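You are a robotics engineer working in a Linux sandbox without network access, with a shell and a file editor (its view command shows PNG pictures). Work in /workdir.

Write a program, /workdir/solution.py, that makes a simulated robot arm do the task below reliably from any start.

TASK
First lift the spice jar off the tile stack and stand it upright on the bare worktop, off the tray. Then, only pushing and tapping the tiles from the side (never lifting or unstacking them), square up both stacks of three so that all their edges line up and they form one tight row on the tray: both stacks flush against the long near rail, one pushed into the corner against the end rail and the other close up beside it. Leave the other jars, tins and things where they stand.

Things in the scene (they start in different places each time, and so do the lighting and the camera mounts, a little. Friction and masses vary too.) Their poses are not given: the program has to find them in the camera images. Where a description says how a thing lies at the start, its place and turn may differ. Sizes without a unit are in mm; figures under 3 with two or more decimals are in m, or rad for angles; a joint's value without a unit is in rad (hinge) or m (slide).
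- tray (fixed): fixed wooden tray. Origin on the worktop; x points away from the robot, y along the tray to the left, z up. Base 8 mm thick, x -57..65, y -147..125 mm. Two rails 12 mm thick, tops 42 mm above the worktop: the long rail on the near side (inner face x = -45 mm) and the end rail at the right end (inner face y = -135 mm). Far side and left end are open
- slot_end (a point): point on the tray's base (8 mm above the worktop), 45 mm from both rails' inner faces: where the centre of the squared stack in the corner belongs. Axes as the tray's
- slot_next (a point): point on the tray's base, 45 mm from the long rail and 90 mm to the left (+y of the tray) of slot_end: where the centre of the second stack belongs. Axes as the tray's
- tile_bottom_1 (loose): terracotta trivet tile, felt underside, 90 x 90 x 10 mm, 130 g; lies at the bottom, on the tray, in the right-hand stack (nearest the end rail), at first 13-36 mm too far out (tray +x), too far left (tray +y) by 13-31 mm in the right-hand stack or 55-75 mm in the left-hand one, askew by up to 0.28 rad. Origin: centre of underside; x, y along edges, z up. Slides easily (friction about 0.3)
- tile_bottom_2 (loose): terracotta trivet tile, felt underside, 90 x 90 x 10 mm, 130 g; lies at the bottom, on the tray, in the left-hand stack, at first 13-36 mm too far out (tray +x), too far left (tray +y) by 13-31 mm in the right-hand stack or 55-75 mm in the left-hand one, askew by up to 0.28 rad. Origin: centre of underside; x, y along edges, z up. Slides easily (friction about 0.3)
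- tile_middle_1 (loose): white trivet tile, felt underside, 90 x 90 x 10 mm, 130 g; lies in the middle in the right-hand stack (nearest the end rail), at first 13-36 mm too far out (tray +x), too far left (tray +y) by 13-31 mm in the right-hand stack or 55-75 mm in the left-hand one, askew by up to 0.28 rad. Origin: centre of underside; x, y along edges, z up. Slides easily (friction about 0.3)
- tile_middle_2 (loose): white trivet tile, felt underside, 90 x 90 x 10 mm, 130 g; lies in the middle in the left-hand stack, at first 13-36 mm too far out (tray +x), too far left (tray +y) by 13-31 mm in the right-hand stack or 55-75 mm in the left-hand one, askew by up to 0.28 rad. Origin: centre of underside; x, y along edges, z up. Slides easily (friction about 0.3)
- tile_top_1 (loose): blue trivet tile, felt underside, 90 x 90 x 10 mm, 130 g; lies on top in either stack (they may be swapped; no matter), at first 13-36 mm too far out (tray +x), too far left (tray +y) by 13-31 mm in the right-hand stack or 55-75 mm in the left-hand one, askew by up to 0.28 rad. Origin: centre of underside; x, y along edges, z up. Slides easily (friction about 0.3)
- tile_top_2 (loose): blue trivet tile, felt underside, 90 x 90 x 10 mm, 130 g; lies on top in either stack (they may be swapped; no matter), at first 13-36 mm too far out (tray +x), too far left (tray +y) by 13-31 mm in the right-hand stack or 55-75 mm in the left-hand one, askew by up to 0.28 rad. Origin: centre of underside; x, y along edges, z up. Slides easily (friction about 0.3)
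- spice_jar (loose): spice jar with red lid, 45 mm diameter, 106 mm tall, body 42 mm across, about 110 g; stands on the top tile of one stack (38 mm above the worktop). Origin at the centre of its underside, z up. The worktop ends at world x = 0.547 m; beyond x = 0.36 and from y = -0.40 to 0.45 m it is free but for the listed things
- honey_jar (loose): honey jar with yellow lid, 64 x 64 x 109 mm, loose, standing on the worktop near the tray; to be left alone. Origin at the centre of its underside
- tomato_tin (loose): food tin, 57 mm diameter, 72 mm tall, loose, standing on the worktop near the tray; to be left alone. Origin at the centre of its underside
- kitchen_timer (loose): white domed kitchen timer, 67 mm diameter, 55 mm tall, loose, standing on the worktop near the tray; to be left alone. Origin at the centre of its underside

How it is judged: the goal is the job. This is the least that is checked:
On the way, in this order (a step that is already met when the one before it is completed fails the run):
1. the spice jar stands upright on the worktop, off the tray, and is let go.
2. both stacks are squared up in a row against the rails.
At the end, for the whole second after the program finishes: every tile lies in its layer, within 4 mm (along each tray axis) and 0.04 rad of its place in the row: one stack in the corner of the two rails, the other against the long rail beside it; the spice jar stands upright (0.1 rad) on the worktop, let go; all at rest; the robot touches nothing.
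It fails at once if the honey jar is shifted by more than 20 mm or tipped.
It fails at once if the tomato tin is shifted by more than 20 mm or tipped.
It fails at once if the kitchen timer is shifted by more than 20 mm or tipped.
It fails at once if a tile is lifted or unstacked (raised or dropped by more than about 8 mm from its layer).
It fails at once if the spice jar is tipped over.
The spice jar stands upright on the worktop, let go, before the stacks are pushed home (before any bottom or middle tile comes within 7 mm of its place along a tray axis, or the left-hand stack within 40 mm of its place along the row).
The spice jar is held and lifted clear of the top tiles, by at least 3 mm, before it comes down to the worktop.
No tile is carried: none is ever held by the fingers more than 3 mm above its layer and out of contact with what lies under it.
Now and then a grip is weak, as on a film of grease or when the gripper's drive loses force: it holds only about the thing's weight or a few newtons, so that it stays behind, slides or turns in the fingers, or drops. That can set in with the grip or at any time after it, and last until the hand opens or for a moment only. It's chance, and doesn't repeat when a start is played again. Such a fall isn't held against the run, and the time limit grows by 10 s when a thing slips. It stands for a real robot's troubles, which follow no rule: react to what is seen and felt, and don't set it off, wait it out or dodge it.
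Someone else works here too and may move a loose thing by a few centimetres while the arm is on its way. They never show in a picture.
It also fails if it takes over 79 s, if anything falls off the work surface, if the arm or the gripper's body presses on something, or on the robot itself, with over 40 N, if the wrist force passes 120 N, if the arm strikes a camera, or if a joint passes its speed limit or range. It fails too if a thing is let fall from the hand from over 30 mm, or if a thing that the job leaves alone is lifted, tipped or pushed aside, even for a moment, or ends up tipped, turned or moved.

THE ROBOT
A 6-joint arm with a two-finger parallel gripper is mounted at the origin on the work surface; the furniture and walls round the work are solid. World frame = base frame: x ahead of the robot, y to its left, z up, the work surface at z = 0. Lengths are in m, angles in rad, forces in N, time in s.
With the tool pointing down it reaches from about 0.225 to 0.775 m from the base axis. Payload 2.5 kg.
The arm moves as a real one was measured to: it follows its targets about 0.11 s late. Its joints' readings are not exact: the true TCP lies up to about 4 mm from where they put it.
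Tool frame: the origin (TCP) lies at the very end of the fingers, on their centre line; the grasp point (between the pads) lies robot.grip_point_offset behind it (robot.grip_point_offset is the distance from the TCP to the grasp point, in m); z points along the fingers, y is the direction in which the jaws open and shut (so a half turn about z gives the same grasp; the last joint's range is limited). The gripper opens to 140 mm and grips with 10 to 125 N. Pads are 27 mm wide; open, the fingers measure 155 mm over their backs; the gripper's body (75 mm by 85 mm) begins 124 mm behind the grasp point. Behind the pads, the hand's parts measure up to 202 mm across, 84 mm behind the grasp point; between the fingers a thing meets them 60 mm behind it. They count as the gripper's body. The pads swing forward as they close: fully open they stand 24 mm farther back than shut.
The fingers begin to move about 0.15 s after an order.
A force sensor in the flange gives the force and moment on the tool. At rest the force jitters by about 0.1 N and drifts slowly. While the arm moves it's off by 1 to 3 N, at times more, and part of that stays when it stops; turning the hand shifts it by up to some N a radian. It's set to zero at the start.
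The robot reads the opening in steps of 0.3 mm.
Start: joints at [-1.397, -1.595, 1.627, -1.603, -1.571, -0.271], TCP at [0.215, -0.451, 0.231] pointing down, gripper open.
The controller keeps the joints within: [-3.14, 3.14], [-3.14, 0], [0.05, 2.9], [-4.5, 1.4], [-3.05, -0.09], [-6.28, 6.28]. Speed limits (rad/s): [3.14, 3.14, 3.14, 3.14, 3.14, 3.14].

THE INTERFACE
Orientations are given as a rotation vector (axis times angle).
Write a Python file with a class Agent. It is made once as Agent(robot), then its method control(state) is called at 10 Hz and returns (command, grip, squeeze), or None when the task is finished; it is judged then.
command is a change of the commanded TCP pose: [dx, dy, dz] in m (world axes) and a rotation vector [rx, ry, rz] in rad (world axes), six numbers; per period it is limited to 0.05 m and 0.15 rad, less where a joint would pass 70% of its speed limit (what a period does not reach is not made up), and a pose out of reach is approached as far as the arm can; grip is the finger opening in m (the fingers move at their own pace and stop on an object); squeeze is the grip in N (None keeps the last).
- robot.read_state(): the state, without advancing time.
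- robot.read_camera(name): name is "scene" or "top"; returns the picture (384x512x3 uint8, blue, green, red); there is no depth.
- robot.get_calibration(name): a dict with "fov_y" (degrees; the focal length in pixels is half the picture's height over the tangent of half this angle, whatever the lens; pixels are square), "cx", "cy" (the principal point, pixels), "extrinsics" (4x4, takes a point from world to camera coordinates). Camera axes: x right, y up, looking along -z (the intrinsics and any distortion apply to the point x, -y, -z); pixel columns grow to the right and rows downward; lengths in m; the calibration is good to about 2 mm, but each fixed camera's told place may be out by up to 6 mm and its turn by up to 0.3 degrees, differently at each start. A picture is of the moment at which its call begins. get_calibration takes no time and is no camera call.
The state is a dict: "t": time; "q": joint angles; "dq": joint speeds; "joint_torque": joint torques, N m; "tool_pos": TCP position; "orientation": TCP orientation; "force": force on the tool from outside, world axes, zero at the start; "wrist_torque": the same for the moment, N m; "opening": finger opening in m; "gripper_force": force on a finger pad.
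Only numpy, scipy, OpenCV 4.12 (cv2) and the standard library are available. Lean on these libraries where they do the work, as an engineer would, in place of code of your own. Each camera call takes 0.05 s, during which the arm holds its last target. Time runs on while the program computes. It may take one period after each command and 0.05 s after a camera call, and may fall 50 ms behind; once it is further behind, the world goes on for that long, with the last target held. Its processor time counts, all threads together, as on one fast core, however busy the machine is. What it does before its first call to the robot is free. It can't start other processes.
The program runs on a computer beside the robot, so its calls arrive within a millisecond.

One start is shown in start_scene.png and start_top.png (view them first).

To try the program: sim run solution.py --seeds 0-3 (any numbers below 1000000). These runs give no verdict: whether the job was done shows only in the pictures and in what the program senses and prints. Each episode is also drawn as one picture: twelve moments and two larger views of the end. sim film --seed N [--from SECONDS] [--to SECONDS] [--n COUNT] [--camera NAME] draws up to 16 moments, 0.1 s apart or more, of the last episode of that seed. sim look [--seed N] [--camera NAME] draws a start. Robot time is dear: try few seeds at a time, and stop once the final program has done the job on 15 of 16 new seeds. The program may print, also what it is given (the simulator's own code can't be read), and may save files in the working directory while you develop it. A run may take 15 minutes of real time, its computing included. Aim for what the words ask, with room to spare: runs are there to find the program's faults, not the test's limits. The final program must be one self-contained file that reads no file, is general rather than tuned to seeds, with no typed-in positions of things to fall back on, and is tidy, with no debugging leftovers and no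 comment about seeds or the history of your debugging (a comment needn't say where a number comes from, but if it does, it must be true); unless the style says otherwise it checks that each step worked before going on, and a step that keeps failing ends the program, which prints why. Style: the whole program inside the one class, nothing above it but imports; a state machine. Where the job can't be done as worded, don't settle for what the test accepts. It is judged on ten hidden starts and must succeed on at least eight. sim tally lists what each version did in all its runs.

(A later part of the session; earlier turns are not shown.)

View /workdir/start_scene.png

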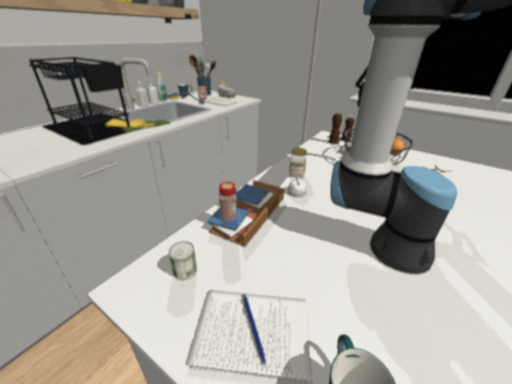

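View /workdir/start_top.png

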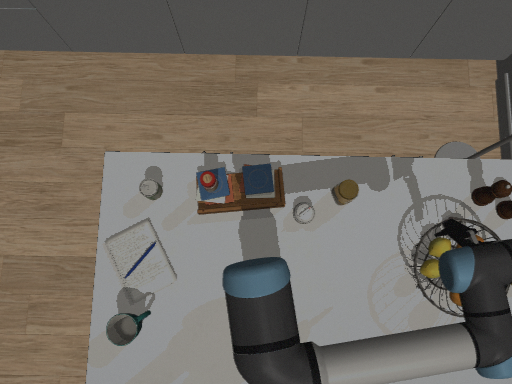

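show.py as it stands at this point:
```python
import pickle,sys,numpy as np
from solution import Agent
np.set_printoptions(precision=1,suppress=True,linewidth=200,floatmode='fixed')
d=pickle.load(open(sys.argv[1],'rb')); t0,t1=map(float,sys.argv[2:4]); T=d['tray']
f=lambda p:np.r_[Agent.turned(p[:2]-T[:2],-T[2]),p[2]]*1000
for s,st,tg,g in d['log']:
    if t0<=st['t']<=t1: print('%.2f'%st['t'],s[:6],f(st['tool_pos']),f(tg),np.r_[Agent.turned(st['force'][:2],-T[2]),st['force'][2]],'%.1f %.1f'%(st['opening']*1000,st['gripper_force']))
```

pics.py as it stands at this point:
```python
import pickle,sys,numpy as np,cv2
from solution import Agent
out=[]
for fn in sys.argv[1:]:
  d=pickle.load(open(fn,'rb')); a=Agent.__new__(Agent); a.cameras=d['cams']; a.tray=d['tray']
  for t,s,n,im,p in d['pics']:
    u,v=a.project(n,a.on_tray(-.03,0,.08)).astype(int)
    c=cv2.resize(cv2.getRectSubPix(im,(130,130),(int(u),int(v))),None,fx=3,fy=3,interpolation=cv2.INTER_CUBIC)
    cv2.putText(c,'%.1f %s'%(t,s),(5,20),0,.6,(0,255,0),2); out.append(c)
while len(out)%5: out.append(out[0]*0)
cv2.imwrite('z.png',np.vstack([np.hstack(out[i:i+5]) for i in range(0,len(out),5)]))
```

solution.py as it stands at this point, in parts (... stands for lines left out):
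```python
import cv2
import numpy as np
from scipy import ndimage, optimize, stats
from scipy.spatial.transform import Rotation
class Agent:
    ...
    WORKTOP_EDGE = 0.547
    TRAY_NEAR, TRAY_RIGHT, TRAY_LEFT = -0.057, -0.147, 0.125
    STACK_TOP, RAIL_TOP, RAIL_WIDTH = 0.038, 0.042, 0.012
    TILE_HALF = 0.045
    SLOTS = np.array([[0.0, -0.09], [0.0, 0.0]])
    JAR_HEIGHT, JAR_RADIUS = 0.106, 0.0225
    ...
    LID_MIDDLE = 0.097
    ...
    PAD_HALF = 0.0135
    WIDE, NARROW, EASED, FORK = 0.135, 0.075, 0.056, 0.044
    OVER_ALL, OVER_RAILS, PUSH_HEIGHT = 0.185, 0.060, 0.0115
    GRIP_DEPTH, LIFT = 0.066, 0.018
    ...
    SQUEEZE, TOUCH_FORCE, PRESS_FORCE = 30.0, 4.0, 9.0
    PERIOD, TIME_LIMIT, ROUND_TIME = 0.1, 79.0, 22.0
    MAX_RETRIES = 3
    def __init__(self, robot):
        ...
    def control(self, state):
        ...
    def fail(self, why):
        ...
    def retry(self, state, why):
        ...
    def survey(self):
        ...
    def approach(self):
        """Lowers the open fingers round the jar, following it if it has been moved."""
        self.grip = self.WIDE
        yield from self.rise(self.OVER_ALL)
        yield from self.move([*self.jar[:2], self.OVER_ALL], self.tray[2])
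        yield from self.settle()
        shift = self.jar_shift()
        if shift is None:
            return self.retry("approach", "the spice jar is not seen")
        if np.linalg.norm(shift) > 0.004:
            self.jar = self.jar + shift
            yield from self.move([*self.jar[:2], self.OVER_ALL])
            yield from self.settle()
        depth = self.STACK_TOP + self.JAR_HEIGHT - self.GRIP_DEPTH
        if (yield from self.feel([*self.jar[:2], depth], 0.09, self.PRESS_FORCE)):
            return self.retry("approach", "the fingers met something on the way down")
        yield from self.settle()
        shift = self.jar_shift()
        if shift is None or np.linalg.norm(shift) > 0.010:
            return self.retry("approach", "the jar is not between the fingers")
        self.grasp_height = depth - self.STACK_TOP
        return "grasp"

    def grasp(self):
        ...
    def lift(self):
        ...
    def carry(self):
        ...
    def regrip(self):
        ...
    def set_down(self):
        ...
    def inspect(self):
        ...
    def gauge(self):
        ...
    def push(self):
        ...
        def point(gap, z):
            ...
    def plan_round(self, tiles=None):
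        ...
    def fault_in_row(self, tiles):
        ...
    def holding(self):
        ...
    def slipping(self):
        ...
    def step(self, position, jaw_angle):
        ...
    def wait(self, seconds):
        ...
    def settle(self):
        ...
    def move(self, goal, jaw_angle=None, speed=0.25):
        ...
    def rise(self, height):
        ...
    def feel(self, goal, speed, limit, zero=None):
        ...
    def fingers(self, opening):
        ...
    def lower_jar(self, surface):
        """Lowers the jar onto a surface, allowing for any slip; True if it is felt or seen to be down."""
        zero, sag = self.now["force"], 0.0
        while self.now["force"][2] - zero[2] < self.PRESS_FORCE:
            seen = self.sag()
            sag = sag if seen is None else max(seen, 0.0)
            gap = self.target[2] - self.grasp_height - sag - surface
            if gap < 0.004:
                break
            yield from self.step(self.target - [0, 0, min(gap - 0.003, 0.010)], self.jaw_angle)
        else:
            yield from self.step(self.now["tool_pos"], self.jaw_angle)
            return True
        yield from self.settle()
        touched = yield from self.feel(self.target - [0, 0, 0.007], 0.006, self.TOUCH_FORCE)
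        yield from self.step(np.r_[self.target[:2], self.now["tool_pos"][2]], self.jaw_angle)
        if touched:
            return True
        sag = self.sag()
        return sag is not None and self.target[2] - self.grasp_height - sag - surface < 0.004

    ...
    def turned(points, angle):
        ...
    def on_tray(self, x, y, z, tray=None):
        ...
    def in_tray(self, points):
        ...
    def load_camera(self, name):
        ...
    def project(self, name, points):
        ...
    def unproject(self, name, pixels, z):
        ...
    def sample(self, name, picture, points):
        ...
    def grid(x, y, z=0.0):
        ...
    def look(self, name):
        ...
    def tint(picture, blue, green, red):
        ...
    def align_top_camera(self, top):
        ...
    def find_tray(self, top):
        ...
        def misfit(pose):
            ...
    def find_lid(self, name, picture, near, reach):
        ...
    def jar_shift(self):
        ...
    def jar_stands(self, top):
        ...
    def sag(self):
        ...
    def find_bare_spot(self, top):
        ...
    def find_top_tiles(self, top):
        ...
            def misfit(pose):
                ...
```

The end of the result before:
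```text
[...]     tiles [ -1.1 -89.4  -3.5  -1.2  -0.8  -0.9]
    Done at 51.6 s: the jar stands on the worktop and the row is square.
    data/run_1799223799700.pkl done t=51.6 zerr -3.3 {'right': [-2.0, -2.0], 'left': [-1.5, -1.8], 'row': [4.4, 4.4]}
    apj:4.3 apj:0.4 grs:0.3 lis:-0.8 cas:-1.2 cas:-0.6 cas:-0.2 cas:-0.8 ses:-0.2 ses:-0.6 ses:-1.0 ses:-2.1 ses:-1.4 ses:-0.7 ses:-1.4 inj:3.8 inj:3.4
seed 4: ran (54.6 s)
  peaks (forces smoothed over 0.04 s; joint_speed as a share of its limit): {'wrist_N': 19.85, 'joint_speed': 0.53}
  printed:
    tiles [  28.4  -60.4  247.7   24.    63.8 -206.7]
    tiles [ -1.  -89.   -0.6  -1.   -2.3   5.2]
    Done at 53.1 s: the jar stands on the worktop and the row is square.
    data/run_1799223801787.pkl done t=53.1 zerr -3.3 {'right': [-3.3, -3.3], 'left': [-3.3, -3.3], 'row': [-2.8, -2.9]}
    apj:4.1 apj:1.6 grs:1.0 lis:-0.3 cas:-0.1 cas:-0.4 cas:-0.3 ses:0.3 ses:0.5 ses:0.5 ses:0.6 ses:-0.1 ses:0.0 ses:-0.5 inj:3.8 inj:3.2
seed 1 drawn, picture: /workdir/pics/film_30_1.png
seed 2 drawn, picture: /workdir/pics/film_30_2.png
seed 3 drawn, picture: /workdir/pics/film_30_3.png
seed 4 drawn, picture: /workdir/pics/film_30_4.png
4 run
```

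```bash
cd /workdir; cat > ends.py <<'E'
import sys,cv2,numpy as np
o=[]
for f in sys.argv[1:]:
    im=cv2.imread(f); h=im.shape[0]-450
    a=im[h+150:h+330,120:480]; b=im[h+170:h+350,730:1030]
    c=cv2.resize(np.hstack([a,b]),None,fx=1.5,fy=1.5,interpolation=cv2.INTER_CUBIC); cv2.putText(c,f[5:],(5,20),0,.6,(0,255,0),2); o.append(c)
if len(o)%2:o.append(o[0]*0)
cv2.imwrite('z.png',np.vstack([np.hstack(o[i:i+2]) for i in range(0,len(o),2)]))
E
python3 ends.py pics/film_30_*; python3 show.py data/run_1799223797670.pkl 4 11
```

View /workdir/z.png

```text
4.10 grasp [ 40.1 -69.8  78.0] [ 40.1 -69.8  78.0] [-0.9  0.4  0.2] 134.9 0.0
4.20 grasp [ 40.1 -69.9  78.0] [ 40.1 -69.8  78.0] [-0.6  0.3  0.1] 125.1 0.0
4.30 grasp [ 40.1 -69.8  78.0] [ 40.1 -69.8  78.0] [-0.9  0.5  0.3] 100.0 0.0
4.40 grasp [ 40.1 -69.8  78.0] [ 40.1 -69.8  78.0] [-0.7  0.2  0.4] 75.3 0.0
4.50 grasp [ 40.1 -69.8  78.0] [ 40.1 -69.8  78.0] [-0.5  0.5  0.8] 50.2 0.0
4.60 grasp [ 40.2 -69.9  78.1] [ 40.1 -69.8  78.0] [-0.5  0.6  1.6] 43.7 29.5
4.70 lift [ 40.2 -69.9  78.1] [ 40.1 -69.8  80.8] [-1.1  0.6  1.8] 43.7 29.5
4.85 lift [ 40.0 -69.8  78.5] [ 40.1 -69.8  87.0] [-0.3  0.3 -1.0] 43.7 29.6
4.95 lift [ 39.9 -69.7  81.4] [ 40.1 -69.8  93.2] [-0.9 -0.7 -1.8] 43.7 29.6
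5.05 lift [ 40.0 -69.8  86.9] [ 40.1 -69.8  96.0] [-1.1  0.4 -1.1] 43.7 29.6
5.15 lift [ 40.1 -69.9  92.4] [ 40.1 -69.8  96.0] [-0.1  0.2  0.1] 43.7 29.6
5.25 lift [ 40.2 -69.9  95.3] [ 40.1 -69.8  96.0] [-0.4  0.8 -1.1] 43.7 29.6
5.35 carry [ 40.1 -69.8  95.9] [ 34.6 -69.8  96.0] [-0.2  0.6 -1.0] 43.7 29.6
5.50 carry [ 38.9 -69.8  95.9] [ 19.8 -69.6  96.0] [ 0.2 -0.0 -0.9] 43.7 29.6
5.65 carry [ 31.9 -69.8  95.9] [ -1.7 -69.4  96.0] [ 1.3  0.2 -2.0] 43.7 29.6
5.80 carry [ 16.3 -69.7  96.0] [-27.1 -69.1  96.0] [ 1.8 -0.3 -1.3] 43.7 29.7
5.95 carry [ -5.4 -69.5  96.1] [-53.8 -68.8  96.0] [ 0.5  0.6 -1.6] 43.7 29.7
6.10 carry [-30.8 -69.3  96.2] [-79.2 -68.5  96.0] [ 1.3  0.7 -1.1] 43.7 29.7
6.20 carry [-54.1 -69.1  96.3] [-100.7  -68.2   96.0] [-0.7  1.7 -0.4] 43.7 29.7
6.30 carry [-78.4 -68.8  96.3] [-115.5  -68.1   96.0] [-0.2  0.1 -1.7] 43.7 29.7
6.40 carry [-99.1 -68.5  96.2] [-121.0  -68.0   96.0] [-1.0  1.4 -0.1] 43.7 29.7
6.50 carry [-113.2  -68.2   96.1] [-121.0  -68.0   96.0] [-0.8 -0.8 -1.3] 43.7 29.7
6.60 carry [-119.5  -68.1   96.1] [-121.0  -68.0   96.0] [-0.3  0.4 -1.3] 43.7 29.7
6.70 set_do [-120.8  -68.0   96.0] [-121.0  -68.0   86.0] [-0.2  0.1 -0.7] 43.7 29.7
6.85 set_do [-120.8  -68.2   94.0] [-121.0  -68.0   76.0] [ 0.0  0.9 -0.0] 43.7 29.7
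7.00 set_do [-120.9  -68.1   84.6] [-121.0  -68.0   66.0] [ 0.1 -0.2  0.3] 43.7 29.7
7.15 set_do [-121.0  -68.0   74.7] [-121.0  -68.0   56.0] [-0.5  0.9  0.2] 43.7 29.7
7.30 set_do [-121.0  -68.0   64.7] [-121.0  -68.0   46.0] [-1.0 -0.6 -0.6] 43.7 29.7
7.45 set_do [-121.0  -68.0   54.7] [-121.0  -68.0   44.1] [-0.5  0.3  0.4] 43.7 29.7
7.60 set_do [-121.1  -67.9   46.3] [-121.0  -68.0   44.1] [-0.2  0.3 -0.9] 43.7 29.7
7.75 set_do [-121.1  -67.9   44.2] [-121.0  -68.0   43.5] [-0.1 -0.6 -0.2] 43.7 29.7
7.85 set_do [-121.0  -67.9   43.9] [-121.0  -68.0   42.9] [-0.1  0.2 -0.2] 43.7 29.7
7.95 set_do [-121.0  -68.0   43.4] [-121.0  -68.0   42.3] [ 0.2 -0.4 -0.3] 43.7 29.7
8.05 set_do [-121.0  -67.9   42.8] [-121.0  -68.0   41.7] [-0.0  0.0 -0.3] 43.7 29.7
8.15 set_do [-121.0  -67.9   42.3] [-121.0  -68.0   41.1] [ 0.1 -0.1  0.1] 43.7 29.7
8.25 set_do [-121.0  -67.9   41.7] [-121.0  -68.0   40.6] [-0.2  0.0 -0.3] 43.7 29.7
8.35 set_do [-121.0  -67.9   41.1] [-121.0  -68.0   40.0] [-0.4 -0.3 -0.2] 43.7 29.7
8.45 set_do [-120.8  -68.3   40.8] [-121.0  -68.0   40.8] [-1.7  1.7 11.5] 43.7 30.4
8.55 set_do [-120.7  -68.5   40.8] [-121.0  -68.0   40.8] [-1.6  1.4 11.4] 43.7 30.4
8.65 set_do [-120.8  -68.2   41.0] [-121.0  -68.0   40.8] [-0.3 -0.0  2.7] 43.7 29.9
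8.75 set_do [-121.0  -68.0   40.9] [-121.0  -68.0   40.8] [-0.4  0.2  0.7] 53.6 0.0
8.85 set_do [-121.0  -68.0   40.9] [-121.0  -68.0   40.8] [-0.3  0.5  0.5] 74.6 0.0
8.95 set_do [-121.0  -68.0   40.8] [-121.0  -68.0   48.8] [-0.4  0.3  0.6] 74.9 0.0
9.05 set_do [-121.2  -67.8   42.4] [-121.0  -68.0   69.4] [ 0.2  0.0 -0.9] 74.9 0.0
9.15 set_do [-121.2  -67.8   51.3] [-121.0  -68.0   97.6] [-0.1 -0.2 -0.8] 74.9 0.0
9.25 set_do [-121.0  -68.0   70.8] [-121.0  -68.0  128.3] [ 0.4  0.4 -0.8] 74.9 0.0
9.35 set_do [-120.7  -68.3   97.8] [-121.0  -68.0  156.4] [-1.2 -0.6 -0.5] 74.9 0.0
9.45 set_do [-120.5  -68.5  127.4] [-121.0  -68.0  177.0] [-0.7  0.9 -0.2] 74.9 0.0
9.55 set_do [-120.5  -68.5  154.5] [-121.0  -68.0  185.0] [0.5 0.9 1.1] 74.9 0.0
9.65 inspec [-120.5  -68.5  174.2] [-124.5  -73.9  185.8] [-0.1 -0.7  1.5] 74.9 0.0
9.75 inspec [-121.4  -69.5  183.2] [-134.3  -90.4  187.9] [-0.4  1.1  1.8] 74.9 0.0
9.85 inspec [-125.7  -76.3  185.8] [-149.2 -115.5  191.2] [0.0 1.2 0.4] 74.9 0.0
9.95 inspec [-135.1  -92.4  188.2] [-168.1 -147.4  195.4] [ 0.4  1.1 -1.1] 74.9 0.0
10.05 inspec [-149.3 -117.2  191.4] [-189.8 -184.1  200.2] [2.6 1.3 1.3] 74.9 0.0
10.15 inspec [-167.5 -148.6  195.6] [-213.3 -223.6  205.4] [0.6 0.6 1.8] 74.9 0.0
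10.25 inspec [-188.7 -184.8  200.5] [-237.3 -264.1  210.8] [0.6 0.6 1.1] 74.9 0.0
10.35 inspec [-211.7 -223.8  205.7] [-260.7 -303.6  216.0] [ 0.5 -0.8  0.8] 74.9 0.0
10.45 inspec [-235.5 -263.8  211.1] [-282.5 -340.3  220.8] [-0.1  0.4  2.3] 74.9 0.0
10.55 inspec [-258.9 -302.8  216.3] [-301.4 -372.1  225.0] [-0.7 -1.6 -0.9] 74.9 0.0
10.65 inspec [-280.7 -339.0  221.0] [-316.3 -397.3  228.3] [-0.1 -0.5 -0.7] 74.9 0.0
10.75 inspec [-299.7 -370.3  225.0] [-326.0 -413.8  230.4] [-0.8 -0.0 -1.0] 74.9 0.0
10.85 inspec [-314.7 -395.1  228.0] [-329.6 -419.7  231.2] [-1.6  1.0  1.0] 74.9 0.0
10.95 gauge [-324.5 -411.2  229.9] [-326.8 -415.0  230.7] [-0.7 -0.2  0.9] 74.9 0.0
```

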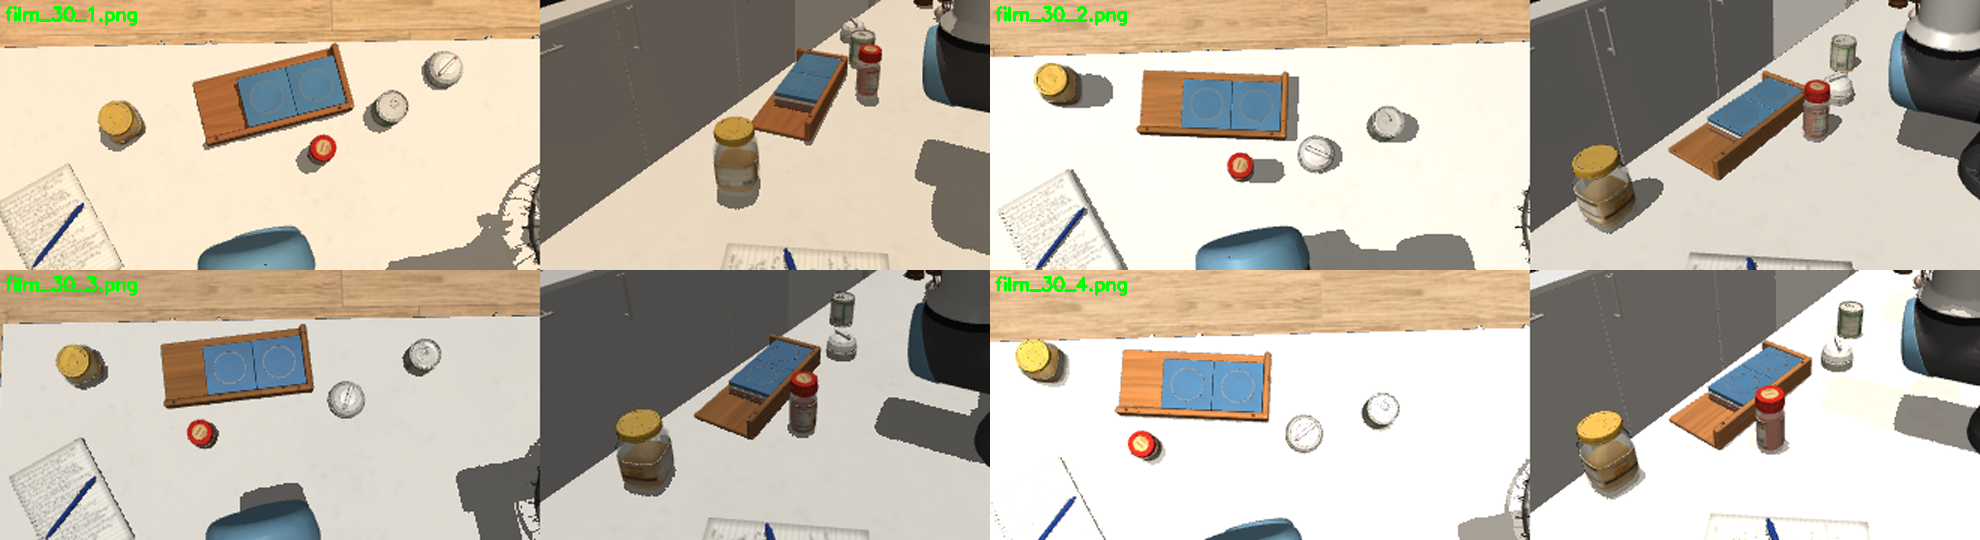

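```bash
cd /workdir; sed -i 's/if np.linalg.norm(shift) > 0.004:/if np.linalg.norm(shift) > 0.007:/; s/self.target - \[0, 0, 0.007\], 0.006/self.target - [0, 0, 0.009], 0.006/' solution.py
cat > inj.txt <<'E'

_B = Agent
class Agent(_B):
    mode=0
    def control(s, st):
        if s.mode==1: st=dict(st,gripper_force=29.0)
        out=super().control(st)
        if out is None: return out
        if s.mode==0 and (TRIG): s.mode=1; print('inject',st['t'],s.in_tray(s.target))
        if s.mode==1:
            if out[1]>0.05: s.mode=2
            else: out=(out[0],0.0462,out[2])
        if s.state=='gauge': s.state='cut'; super().control(st); return None
        return out
E
i=5; for T in "s.state=='lift'" "s.state=='carry'" "s.state=='carry' and s.in_tray(s.target)[0]<-0.005" "s.state=='carry' and s.in_tray(s.target)[0]<-0.045"; do cat solution.py wrap.txt > inj.py; sed "s/TRIG/$T/" inj.txt >> inj.py; sim run inj.py --seeds $i; i=$((i+1)); done
```

```text
seed 5: ran (17.8 s)
  peaks (forces smoothed over 0.04 s; joint_speed as a share of its limit): {'wrist_N': 13.63, 'joint_speed': 0.57}
  printed:
    inject 5.6 [0.01724369 0.07852829]
    Retrying from 'grasp' at 9.0 s: the jar slipped in the fingers.
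    tiles [  24.1  -72.2  216.5   27.1   71.  -247. ]
    data/run_1799223875187.pkl cut t=16.3 zerr 0.0 {'right': [], 'left': [], 'row': []}
    apj:2.1 apj:2.1 grs:1.5 lis:16.5 res:17.3 res:7.9 grs:0.9 lis:0.7 cas:0.6 cas:1.6 cas:0.9 ses:1.5 ses:1.0 ses:0.9 ses:1.3 ses:0.8 ses:0.8 ses:1.5 inj:1.9
seed 5 drawn, picture: /workdir/pics/film_31_5.png
1 run
seed 6: ran (15.65 s)
  peaks (forces smoothed over 0.04 s; joint_speed as a share of its limit): {'wrist_N': 11.85, 'joint_speed': 0.37}
  printed:
    inject 4.95 [ 0.01509289 -0.07858531]
    Retrying from 'grasp' at 8.1 s: the jar slipped in the fingers.
    tiles [ 22.7 -74.2  -2.4  27.   65.9 201.3]
    data/run_1799223908180.pkl cut t=14.2 zerr 0.0 {'right': [], 'left': [], 'row': []}
    apj:4.1 apj:6.0 grs:-0.1 lis:-0.1 cas:0.6 cas:15.1 res:17.1 res:8.5 grs:0.1 lis:0.1 cas:-0.2 cas:-0.2 ses:0.7 ses:0.3 ses:0.5 ses:-0.3 ses:0.3 ses:0.4 ses:-0.2 inj:3.7
seed 6 drawn, picture: /workdir/pics/film_32_6.png
1 run
seed 7: ran (19.85 s)
  peaks (forces smoothed over 0.04 s; joint_speed as a share of its limit): {'wrist_N': 17.52, 'joint_speed': 0.49}
  printed:
    inject 5.9 [-0.01443185 -0.07106161]
    Retrying from 'grasp' at 7.9 s: the jar slipped in the fingers.
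    Retrying from 'grasp' at 10.9 s: the jar slipped in the fingers.
    tiles [  16.8  -73.  -242.4   12.1   66.   242.5]
    data/run_1799223948627.pkl cut t=18.4 zerr 0.0 {'right': [], 'left': [], 'row': []}
    apj:5.2 apj:8.5 grs:5.4 lis:5.3 cas:5.5 cas:5.9 cas:18.8 res:19.5 grs:11.6 lis:9.4 res:8.8 res:8.8 grs:3.2 lis:0.8 ses:0.7 ses:1.1 ses:0.8 ses:0.6 ses:1.7 ses:1.3 ses:1.6 inj:3.7
seed 7 drawn, picture: /workdir/pics/film_33_7.png
1 run
seed 8: ran (13.1 s)
  peaks (forces smoothed over 0.04 s; joint_speed as a share of its limit): {'wrist_N': 3.93, 'joint_speed': 0.45}
  printed:
    inject 6.45 [-0.07040837 -0.06908912]
    tiles [  32.9  -74.1 -116.8   12.9   59.5  -57.8]
    data/run_1799223979103.pkl cut t=11.6 zerr 0.0 {'right': [], 'left': [], 'row': []}
    apj:1.9 apj:5.0 grs:3.2 lis:-0.3 cas:-0.1 cas:0.2 cas:-0.1 cas:0.4 ses:52.0 ses:45.1 inj:0.8
seed 8 drawn, picture: /workdir/pics/film_34_8.png
1 run
```

```bash
cd /workdir; python3 pics.py data/run_1799223948627.pkl; python3 show.py data/run_1799223948627.pkl 5.5 12.5;  python3 show.py data/run_1799223979103.pkl 6 10
```

View /workdir/z.png

```text
5.55 lift [ 11.2 -71.8  92.4] [ 11.2 -71.8  96.0] [-0.3 -0.4 -0.7] 44.1 21.5
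5.65 lift [ 11.2 -71.8  95.3] [ 11.2 -71.8  96.0] [-0.0 -1.3 -0.9] 43.7 33.6
5.75 carry [ 11.2 -71.8  95.9] [  4.0 -71.6  96.0] [ 0.5 -1.1 -0.7] 43.7 33.6
5.90 carry [  9.6 -71.8  95.9] [-14.4 -71.1  96.0] [ 1.2 -1.0 -0.7] 43.7 33.6
6.05 carry [  0.7 -71.6  96.0] [-39.7 -70.3  96.0] [ 2.0 -0.8 -1.4] 43.7 29.0
6.20 regrip [-18.2 -71.0  96.2] [-39.7 -70.3  96.0] [ 2.9 -0.5  1.0] 46.1 29.0
6.40 regrip [-36.5 -70.5  97.4] [-39.7 -70.3  96.0] [15.7 -2.0  0.1] 46.4 29.0
6.50 regrip [-36.8 -70.6  97.5] [-39.7 -70.3  95.4] [17.7 -2.5  0.5] 46.4 29.0
6.60 regrip [-36.8 -70.6  97.4] [-39.7 -70.3  94.8] [17.4 -2.5  3.2] 46.4 29.0
6.70 regrip [-36.7 -70.6  97.0] [-39.7 -70.3  97.0] [17.0 -1.9  6.4] 46.4 29.0
6.80 regrip [-36.7 -70.6  97.1] [-39.7 -70.3  97.0] [16.9 -1.9  1.8] 46.4 29.0
6.90 regrip [-37.0 -70.6  98.0] [-39.7 -70.3  97.0] [17.1 -1.6 -0.5] 46.4 21.7
7.00 regrip [-38.8 -70.4  97.5] [-39.7 -70.3  97.0] [-0.6 -0.9 -0.4] 54.9 0.0
7.10 regrip [-39.7 -70.3  97.0] [-39.7 -70.3  97.0] [ 0.3 -0.6  0.0] 55.9 0.1
7.20 regrip [-39.7 -70.3  97.0] [-39.7 -70.3  93.2] [ 0.4 -0.7  0.1] 55.9 0.0
7.30 regrip [-39.6 -70.3  96.3] [-39.7 -70.3  89.4] [ 0.7 -0.7  1.2] 55.9 0.0
7.40 regrip [-39.6 -70.3  93.2] [-39.7 -70.3  85.6] [ 0.0 -0.4  0.4] 55.9 0.0
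7.50 regrip [-39.7 -70.3  89.4] [-39.7 -70.3  81.8] [-0.3 -0.9  0.6] 55.9 0.0
7.60 regrip [-39.7 -70.3  85.6] [-39.7 -70.3  78.0] [ 0.3 -0.3  1.0] 55.9 0.0
7.70 regrip [-39.7 -70.3  81.9] [-39.7 -70.3  78.0] [ 0.2 -0.3  1.1] 55.9 0.0
7.80 regrip [-39.7 -70.3  78.8] [-39.7 -70.3  78.0] [ 0.6 -0.4  1.1] 55.9 0.2
7.90 grasp [-39.6 -70.3  78.2] [-39.7 -70.3  78.0] [ 0.4 -0.6  0.9] 55.9 0.3
8.00 grasp [-39.6 -70.3  78.1] [-39.7 -70.3  78.0] [ 0.2 -0.8  1.2] 55.9 0.3
8.10 grasp [-38.9 -70.4  78.5] [-39.7 -70.3  78.0] [ 1.1 -0.5 11.4] 51.9 26.8
8.20 grasp [-38.7 -70.4  78.8] [-39.7 -70.3  78.0] [ 1.5 -1.2  9.0] 51.5 27.0
8.30 lift [-38.7 -70.4  78.8] [-39.7 -70.3  80.8] [ 1.4 -1.3  8.8] 51.5 27.0
8.45 lift [-38.7 -70.4  79.2] [-39.7 -70.3  87.0] [ 5.9 -1.4  0.1] 51.2 27.8
8.55 lift [-39.0 -70.4  81.9] [-39.7 -70.3  93.2] [ 4.2 -1.1 -0.5] 51.2 27.6
8.65 lift [-38.9 -70.3  87.5] [-39.7 -70.3  96.0] [ 2.4 -0.6  0.3] 44.4 2.7
8.75 lift [-39.6 -70.3  92.4] [-39.7 -70.3  96.0] [ 0.3 -1.0 -0.9] 43.7 33.2
8.85 lift [-39.6 -70.3  95.3] [-39.7 -70.3  96.0] [ 0.4 -0.4 -1.2] 43.7 33.2
8.95 regrip [-39.7 -70.3  95.9] [-39.7 -70.3  89.8] [ 0.3 -0.9 -1.6] 43.7 33.2
9.15 regrip [-39.5 -70.3  94.7] [-39.7 -70.3  89.8] [ 0.8 -0.7 -0.7] 43.7 33.2
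9.30 regrip [-39.8 -70.3  90.1] [-39.7 -70.3  89.8] [-0.3 -1.1 -1.0] 43.7 33.2
9.40 regrip [-39.8 -70.3  89.7] [-39.7 -70.3  89.2] [-0.3 -1.2 -1.0] 43.7 33.2
9.50 regrip [-39.7 -70.3  89.6] [-39.7 -70.3  88.6] [-0.6 -1.3 -0.8] 43.7 33.2
9.60 regrip [-39.7 -70.3  89.1] [-39.7 -70.3  88.0] [-0.3 -0.4 -0.5] 43.7 33.2
9.70 regrip [-39.7 -70.3  88.5] [-39.7 -70.3  87.4] [ 0.1 -1.0 -0.2] 43.7 33.2
9.80 regrip [-39.7 -70.3  87.9] [-39.7 -70.3  86.8] [-0.3 -1.3 -0.6] 43.7 33.2
9.90 regrip [-39.7 -70.3  87.3] [-39.7 -70.3  87.3] [-0.3 -1.6  3.0] 43.7 33.5
10.00 regrip [-39.5 -70.3  87.2] [-39.7 -70.3  87.3] [-0.9 -1.2  5.3] 43.7 33.7
10.10 regrip [-39.6 -70.3  87.3] [-39.7 -70.3  87.3] [ 0.2 -0.8  1.4] 43.7 33.3
10.20 regrip [-39.6 -70.3  87.3] [-39.7 -70.3  87.3] [-0.2 -1.1  0.4] 53.6 0.0
10.30 regrip [-39.7 -70.3  87.3] [-39.7 -70.3  87.3] [ 0.4 -1.0  0.4] 74.6 0.1
10.40 regrip [-39.7 -70.3  87.3] [-39.7 -70.3  84.2] [ 0.1 -1.2  0.4] 74.9 0.1
10.50 regrip [-39.5 -70.3  86.7] [-39.7 -70.3  81.1] [ 0.4 -0.9  1.0] 74.9 0.1
10.60 regrip [-39.6 -70.3  84.2] [-39.7 -70.3  78.0] [ 0.5 -1.0  0.5] 74.9 0.1
10.70 regrip [-39.6 -70.3  81.2] [-39.7 -70.3  78.0] [ 0.1 -0.7  0.7] 74.9 0.1
10.80 regrip [-39.7 -70.3  78.7] [-39.7 -70.3  78.0] [-0.3 -1.1  0.4] 74.9 0.1
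10.90 grasp [-39.7 -70.3  78.1] [-39.7 -70.3  78.0] [ 0.6 -0.6  1.1] 74.9 0.1
11.00 grasp [-39.6 -70.3  78.0] [-39.7 -70.3  78.0] [ 0.7 -0.3  0.6] 74.9 0.1
11.10 grasp [-39.6 -70.3  78.1] [-39.7 -70.3  78.0] [ 0.5 -0.5  0.7] 65.1 0.1
11.20 grasp [-39.6 -70.3  78.1] [-39.7 -70.3  78.0] [-0.1 -0.8  3.7] 43.7 29.4
11.30 lift [-39.6 -70.3  78.1] [-39.7 -70.3  80.8] [-0.2 -0.7  2.3] 43.7 29.4
11.45 lift [-39.8 -70.3  78.5] [-39.7 -70.3  87.0] [ 0.4 -1.0 -0.8] 43.7 29.6
11.55 lift [-39.9 -70.3  81.4] [-39.7 -70.3  93.2] [ 0.2 -1.7 -1.1] 43.7 29.6
11.65 lift [-39.8 -70.3  86.9] [-39.7 -70.3  96.0] [ 0.6 -0.5 -0.9] 43.7 29.6
11.75 lift [-39.6 -70.3  92.4] [-39.7 -70.3  96.0] [ 0.2 -1.4 -0.4] 43.7 29.6
11.85 lift [-39.6 -70.3  95.3] [-39.7 -70.3  96.0] [ 0.2 -1.0 -1.3] 43.7 29.6
11.95 carry [-39.7 -70.3  95.9] [-47.8 -70.1  96.0] [ 0.1 -0.7 -1.2] 43.7 29.6
12.10 carry [-41.5 -70.3  95.9] [-67.2 -69.5  96.0] [ 1.4 -1.0 -1.6] 43.7 29.6
12.20 carry [-50.4 -70.1  96.0] [-90.4 -68.8  96.0] [ 2.4 -0.9 -1.0] 43.7 29.6
12.30 carry [-68.3 -69.5  96.1] [-109.9  -68.2   96.0] [ 1.0 -1.0 -0.7] 43.7 29.6
12.40 carry [-89.7 -68.8  96.2] [-118.0  -68.0   96.0] [-0.4 -0.6 -1.0] 43.7 29.6
12.50 carry [-107.3  -68.3   96.1] [-118.0  -68.0   96.0] [-2.1 -0.8 -0.6] 43.7 29.6
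6.00 carry [ 31.0 -71.5  95.9] [  8.9 -70.9  96.0] [ 0.3  0.4 -1.4] 43.7 29.6
6.15 carry [ 22.9 -71.3  96.0] [-15.2 -70.4  96.0] [ 1.9  0.3 -1.6] 43.7 29.6
6.30 carry [  5.1 -70.9  96.1] [-42.8 -69.7  96.0] [ 2.1  2.0 -0.2] 43.7 29.7
6.45 carry [-19.2 -70.4  96.2] [-70.4 -69.1  96.0] [ 2.7  1.4 -1.0] 43.7 29.7
6.60 carry [-46.5 -69.8  96.3] [-94.5 -68.5  96.0] [ 2.1  0.9 -1.0] 43.7 29.0
6.70 carry [-70.1 -69.3  96.3] [-111.5  -68.1   96.0] [ 0.7  1.2 -1.6] 46.1 29.0
6.80 carry [-92.9 -68.7  96.4] [-118.0  -68.0   96.0] [-0.9  1.5 -1.1] 46.1 29.0
6.90 carry [-108.9  -68.2   96.3] [-118.0  -68.0   96.0] [-1.2  1.3  0.0] 46.1 29.0
7.00 carry [-116.1  -68.0   96.2] [-118.0  -68.0   96.0] [-0.7  1.8  0.1] 46.1 29.0
7.10 set_do [-117.6  -68.0   96.1] [-118.0  -68.0   96.0] [-0.3  2.4 -0.4] 46.1 29.0
7.25 set_do [-117.9  -68.0   96.1] [-118.0  -68.0   95.4] [ 0.1  1.5 -0.2] 46.1 29.0
7.35 set_do [-117.9  -68.0   95.9] [-118.0  -68.0   94.8] [-0.0  1.5 -0.1] 46.1 29.0
7.45 set_do [-118.0  -68.0   95.4] [-118.0  -68.0   94.2] [ 0.1  1.6 -0.1] 46.1 29.0
7.55 set_do [-118.0  -68.0   94.8] [-118.0  -68.0   93.6] [-0.1  1.2  0.6] 46.1 29.0
7.65 set_do [-118.0  -68.0   94.2] [-118.0  -68.0   93.0] [-0.3  1.8  0.7] 46.1 29.0
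7.75 set_do [-118.0  -68.0   93.6] [-118.0  -68.0   92.4] [0.1 1.6 0.7] 46.1 29.0
7.85 set_do [-118.0  -68.0   93.0] [-118.0  -68.0   91.8] [-0.3  1.8  0.8] 46.1 29.0
7.95 set_do [-118.0  -68.0   92.4] [-118.0  -68.0   91.2] [-0.3  1.2  0.7] 46.1 29.0
8.05 set_do [-118.0  -68.0   91.8] [-118.0  -68.0   90.6] [-0.2  1.1  1.1] 46.1 29.0
8.15 set_do [-118.0  -68.0   91.2] [-118.0  -68.0   90.0] [-0.4  0.7  0.9] 46.1 29.0
8.25 set_do [-118.0  -68.0   90.6] [-118.0  -68.0   89.4] [-0.3  0.8  0.3] 46.1 29.0
8.35 set_do [-118.0  -68.0   90.0] [-118.0  -68.0   88.8] [-0.1  1.2  0.2] 46.1 29.0
8.45 set_do [-118.0  -68.0   89.4] [-118.0  -68.0   88.2] [-0.4  1.5  0.6] 46.1 29.0
8.55 set_do [-118.0  -68.0   88.8] [-118.0  -68.0   87.6] [-0.3  1.2  0.7] 46.1 29.0
8.65 set_do [-118.0  -68.0   88.2] [-118.0  -68.0   87.0] [-0.3  1.2  0.7] 46.1 29.0
8.75 set_do [-118.0  -68.0   87.6] [-118.0  -68.0   87.6] [-0.1  1.6  0.5] 46.1 29.0
8.85 set_do [-118.0  -68.0   87.3] [-118.0  -68.0   87.6] [0.0 1.2 0.4] 46.1 29.0
9.00 set_do [-118.0  -68.0   87.6] [-118.0  -68.0   87.6] [-0.1  1.4  0.4] 46.1 0.1
9.10 set_do [-118.0  -68.0   87.6] [-118.0  -68.0   87.6] [-0.1  1.2  0.2] 56.3 0.0
9.20 set_do [-118.0  -68.0   87.6] [-118.0  -68.0   87.6] [-0.2  1.5  0.5] 74.9 0.0
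9.30 set_do [-118.0  -68.0   87.6] [-118.0  -68.0   97.8] [-0.1  1.6  0.4] 74.9 0.0
9.40 set_do [-118.3  -67.9   89.6] [-118.0  -68.0  121.9] [ 0.6  1.3 -1.2] 74.9 0.0
9.50 set_do [-118.3  -67.9  100.5] [-118.0  -68.0  150.7] [-1.5  3.4 -2.2] 74.9 0.0
9.60 set_do [-117.9  -68.0  122.8] [-118.0  -68.0  174.9] [ 0.5  1.8 -0.1] 74.9 0.0
9.70 set_do [-117.5  -68.1  149.6] [-118.0  -68.0  185.0] [-1.6  0.6  0.1] 74.9 0.0
9.80 inspec [-117.3  -68.2  171.8] [-119.8  -72.7  185.4] [0.0 0.7 2.3] 74.9 0.0
9.90 inspec [-117.9  -69.1  182.7] [-124.9  -86.0  186.6] [0.4 1.3 1.0] 74.9 0.0
10.00 inspec [-120.3  -74.6  185.3] [-132.8 -107.0  188.4] [-0.1  2.1 -0.7] 74.9 0.0
```

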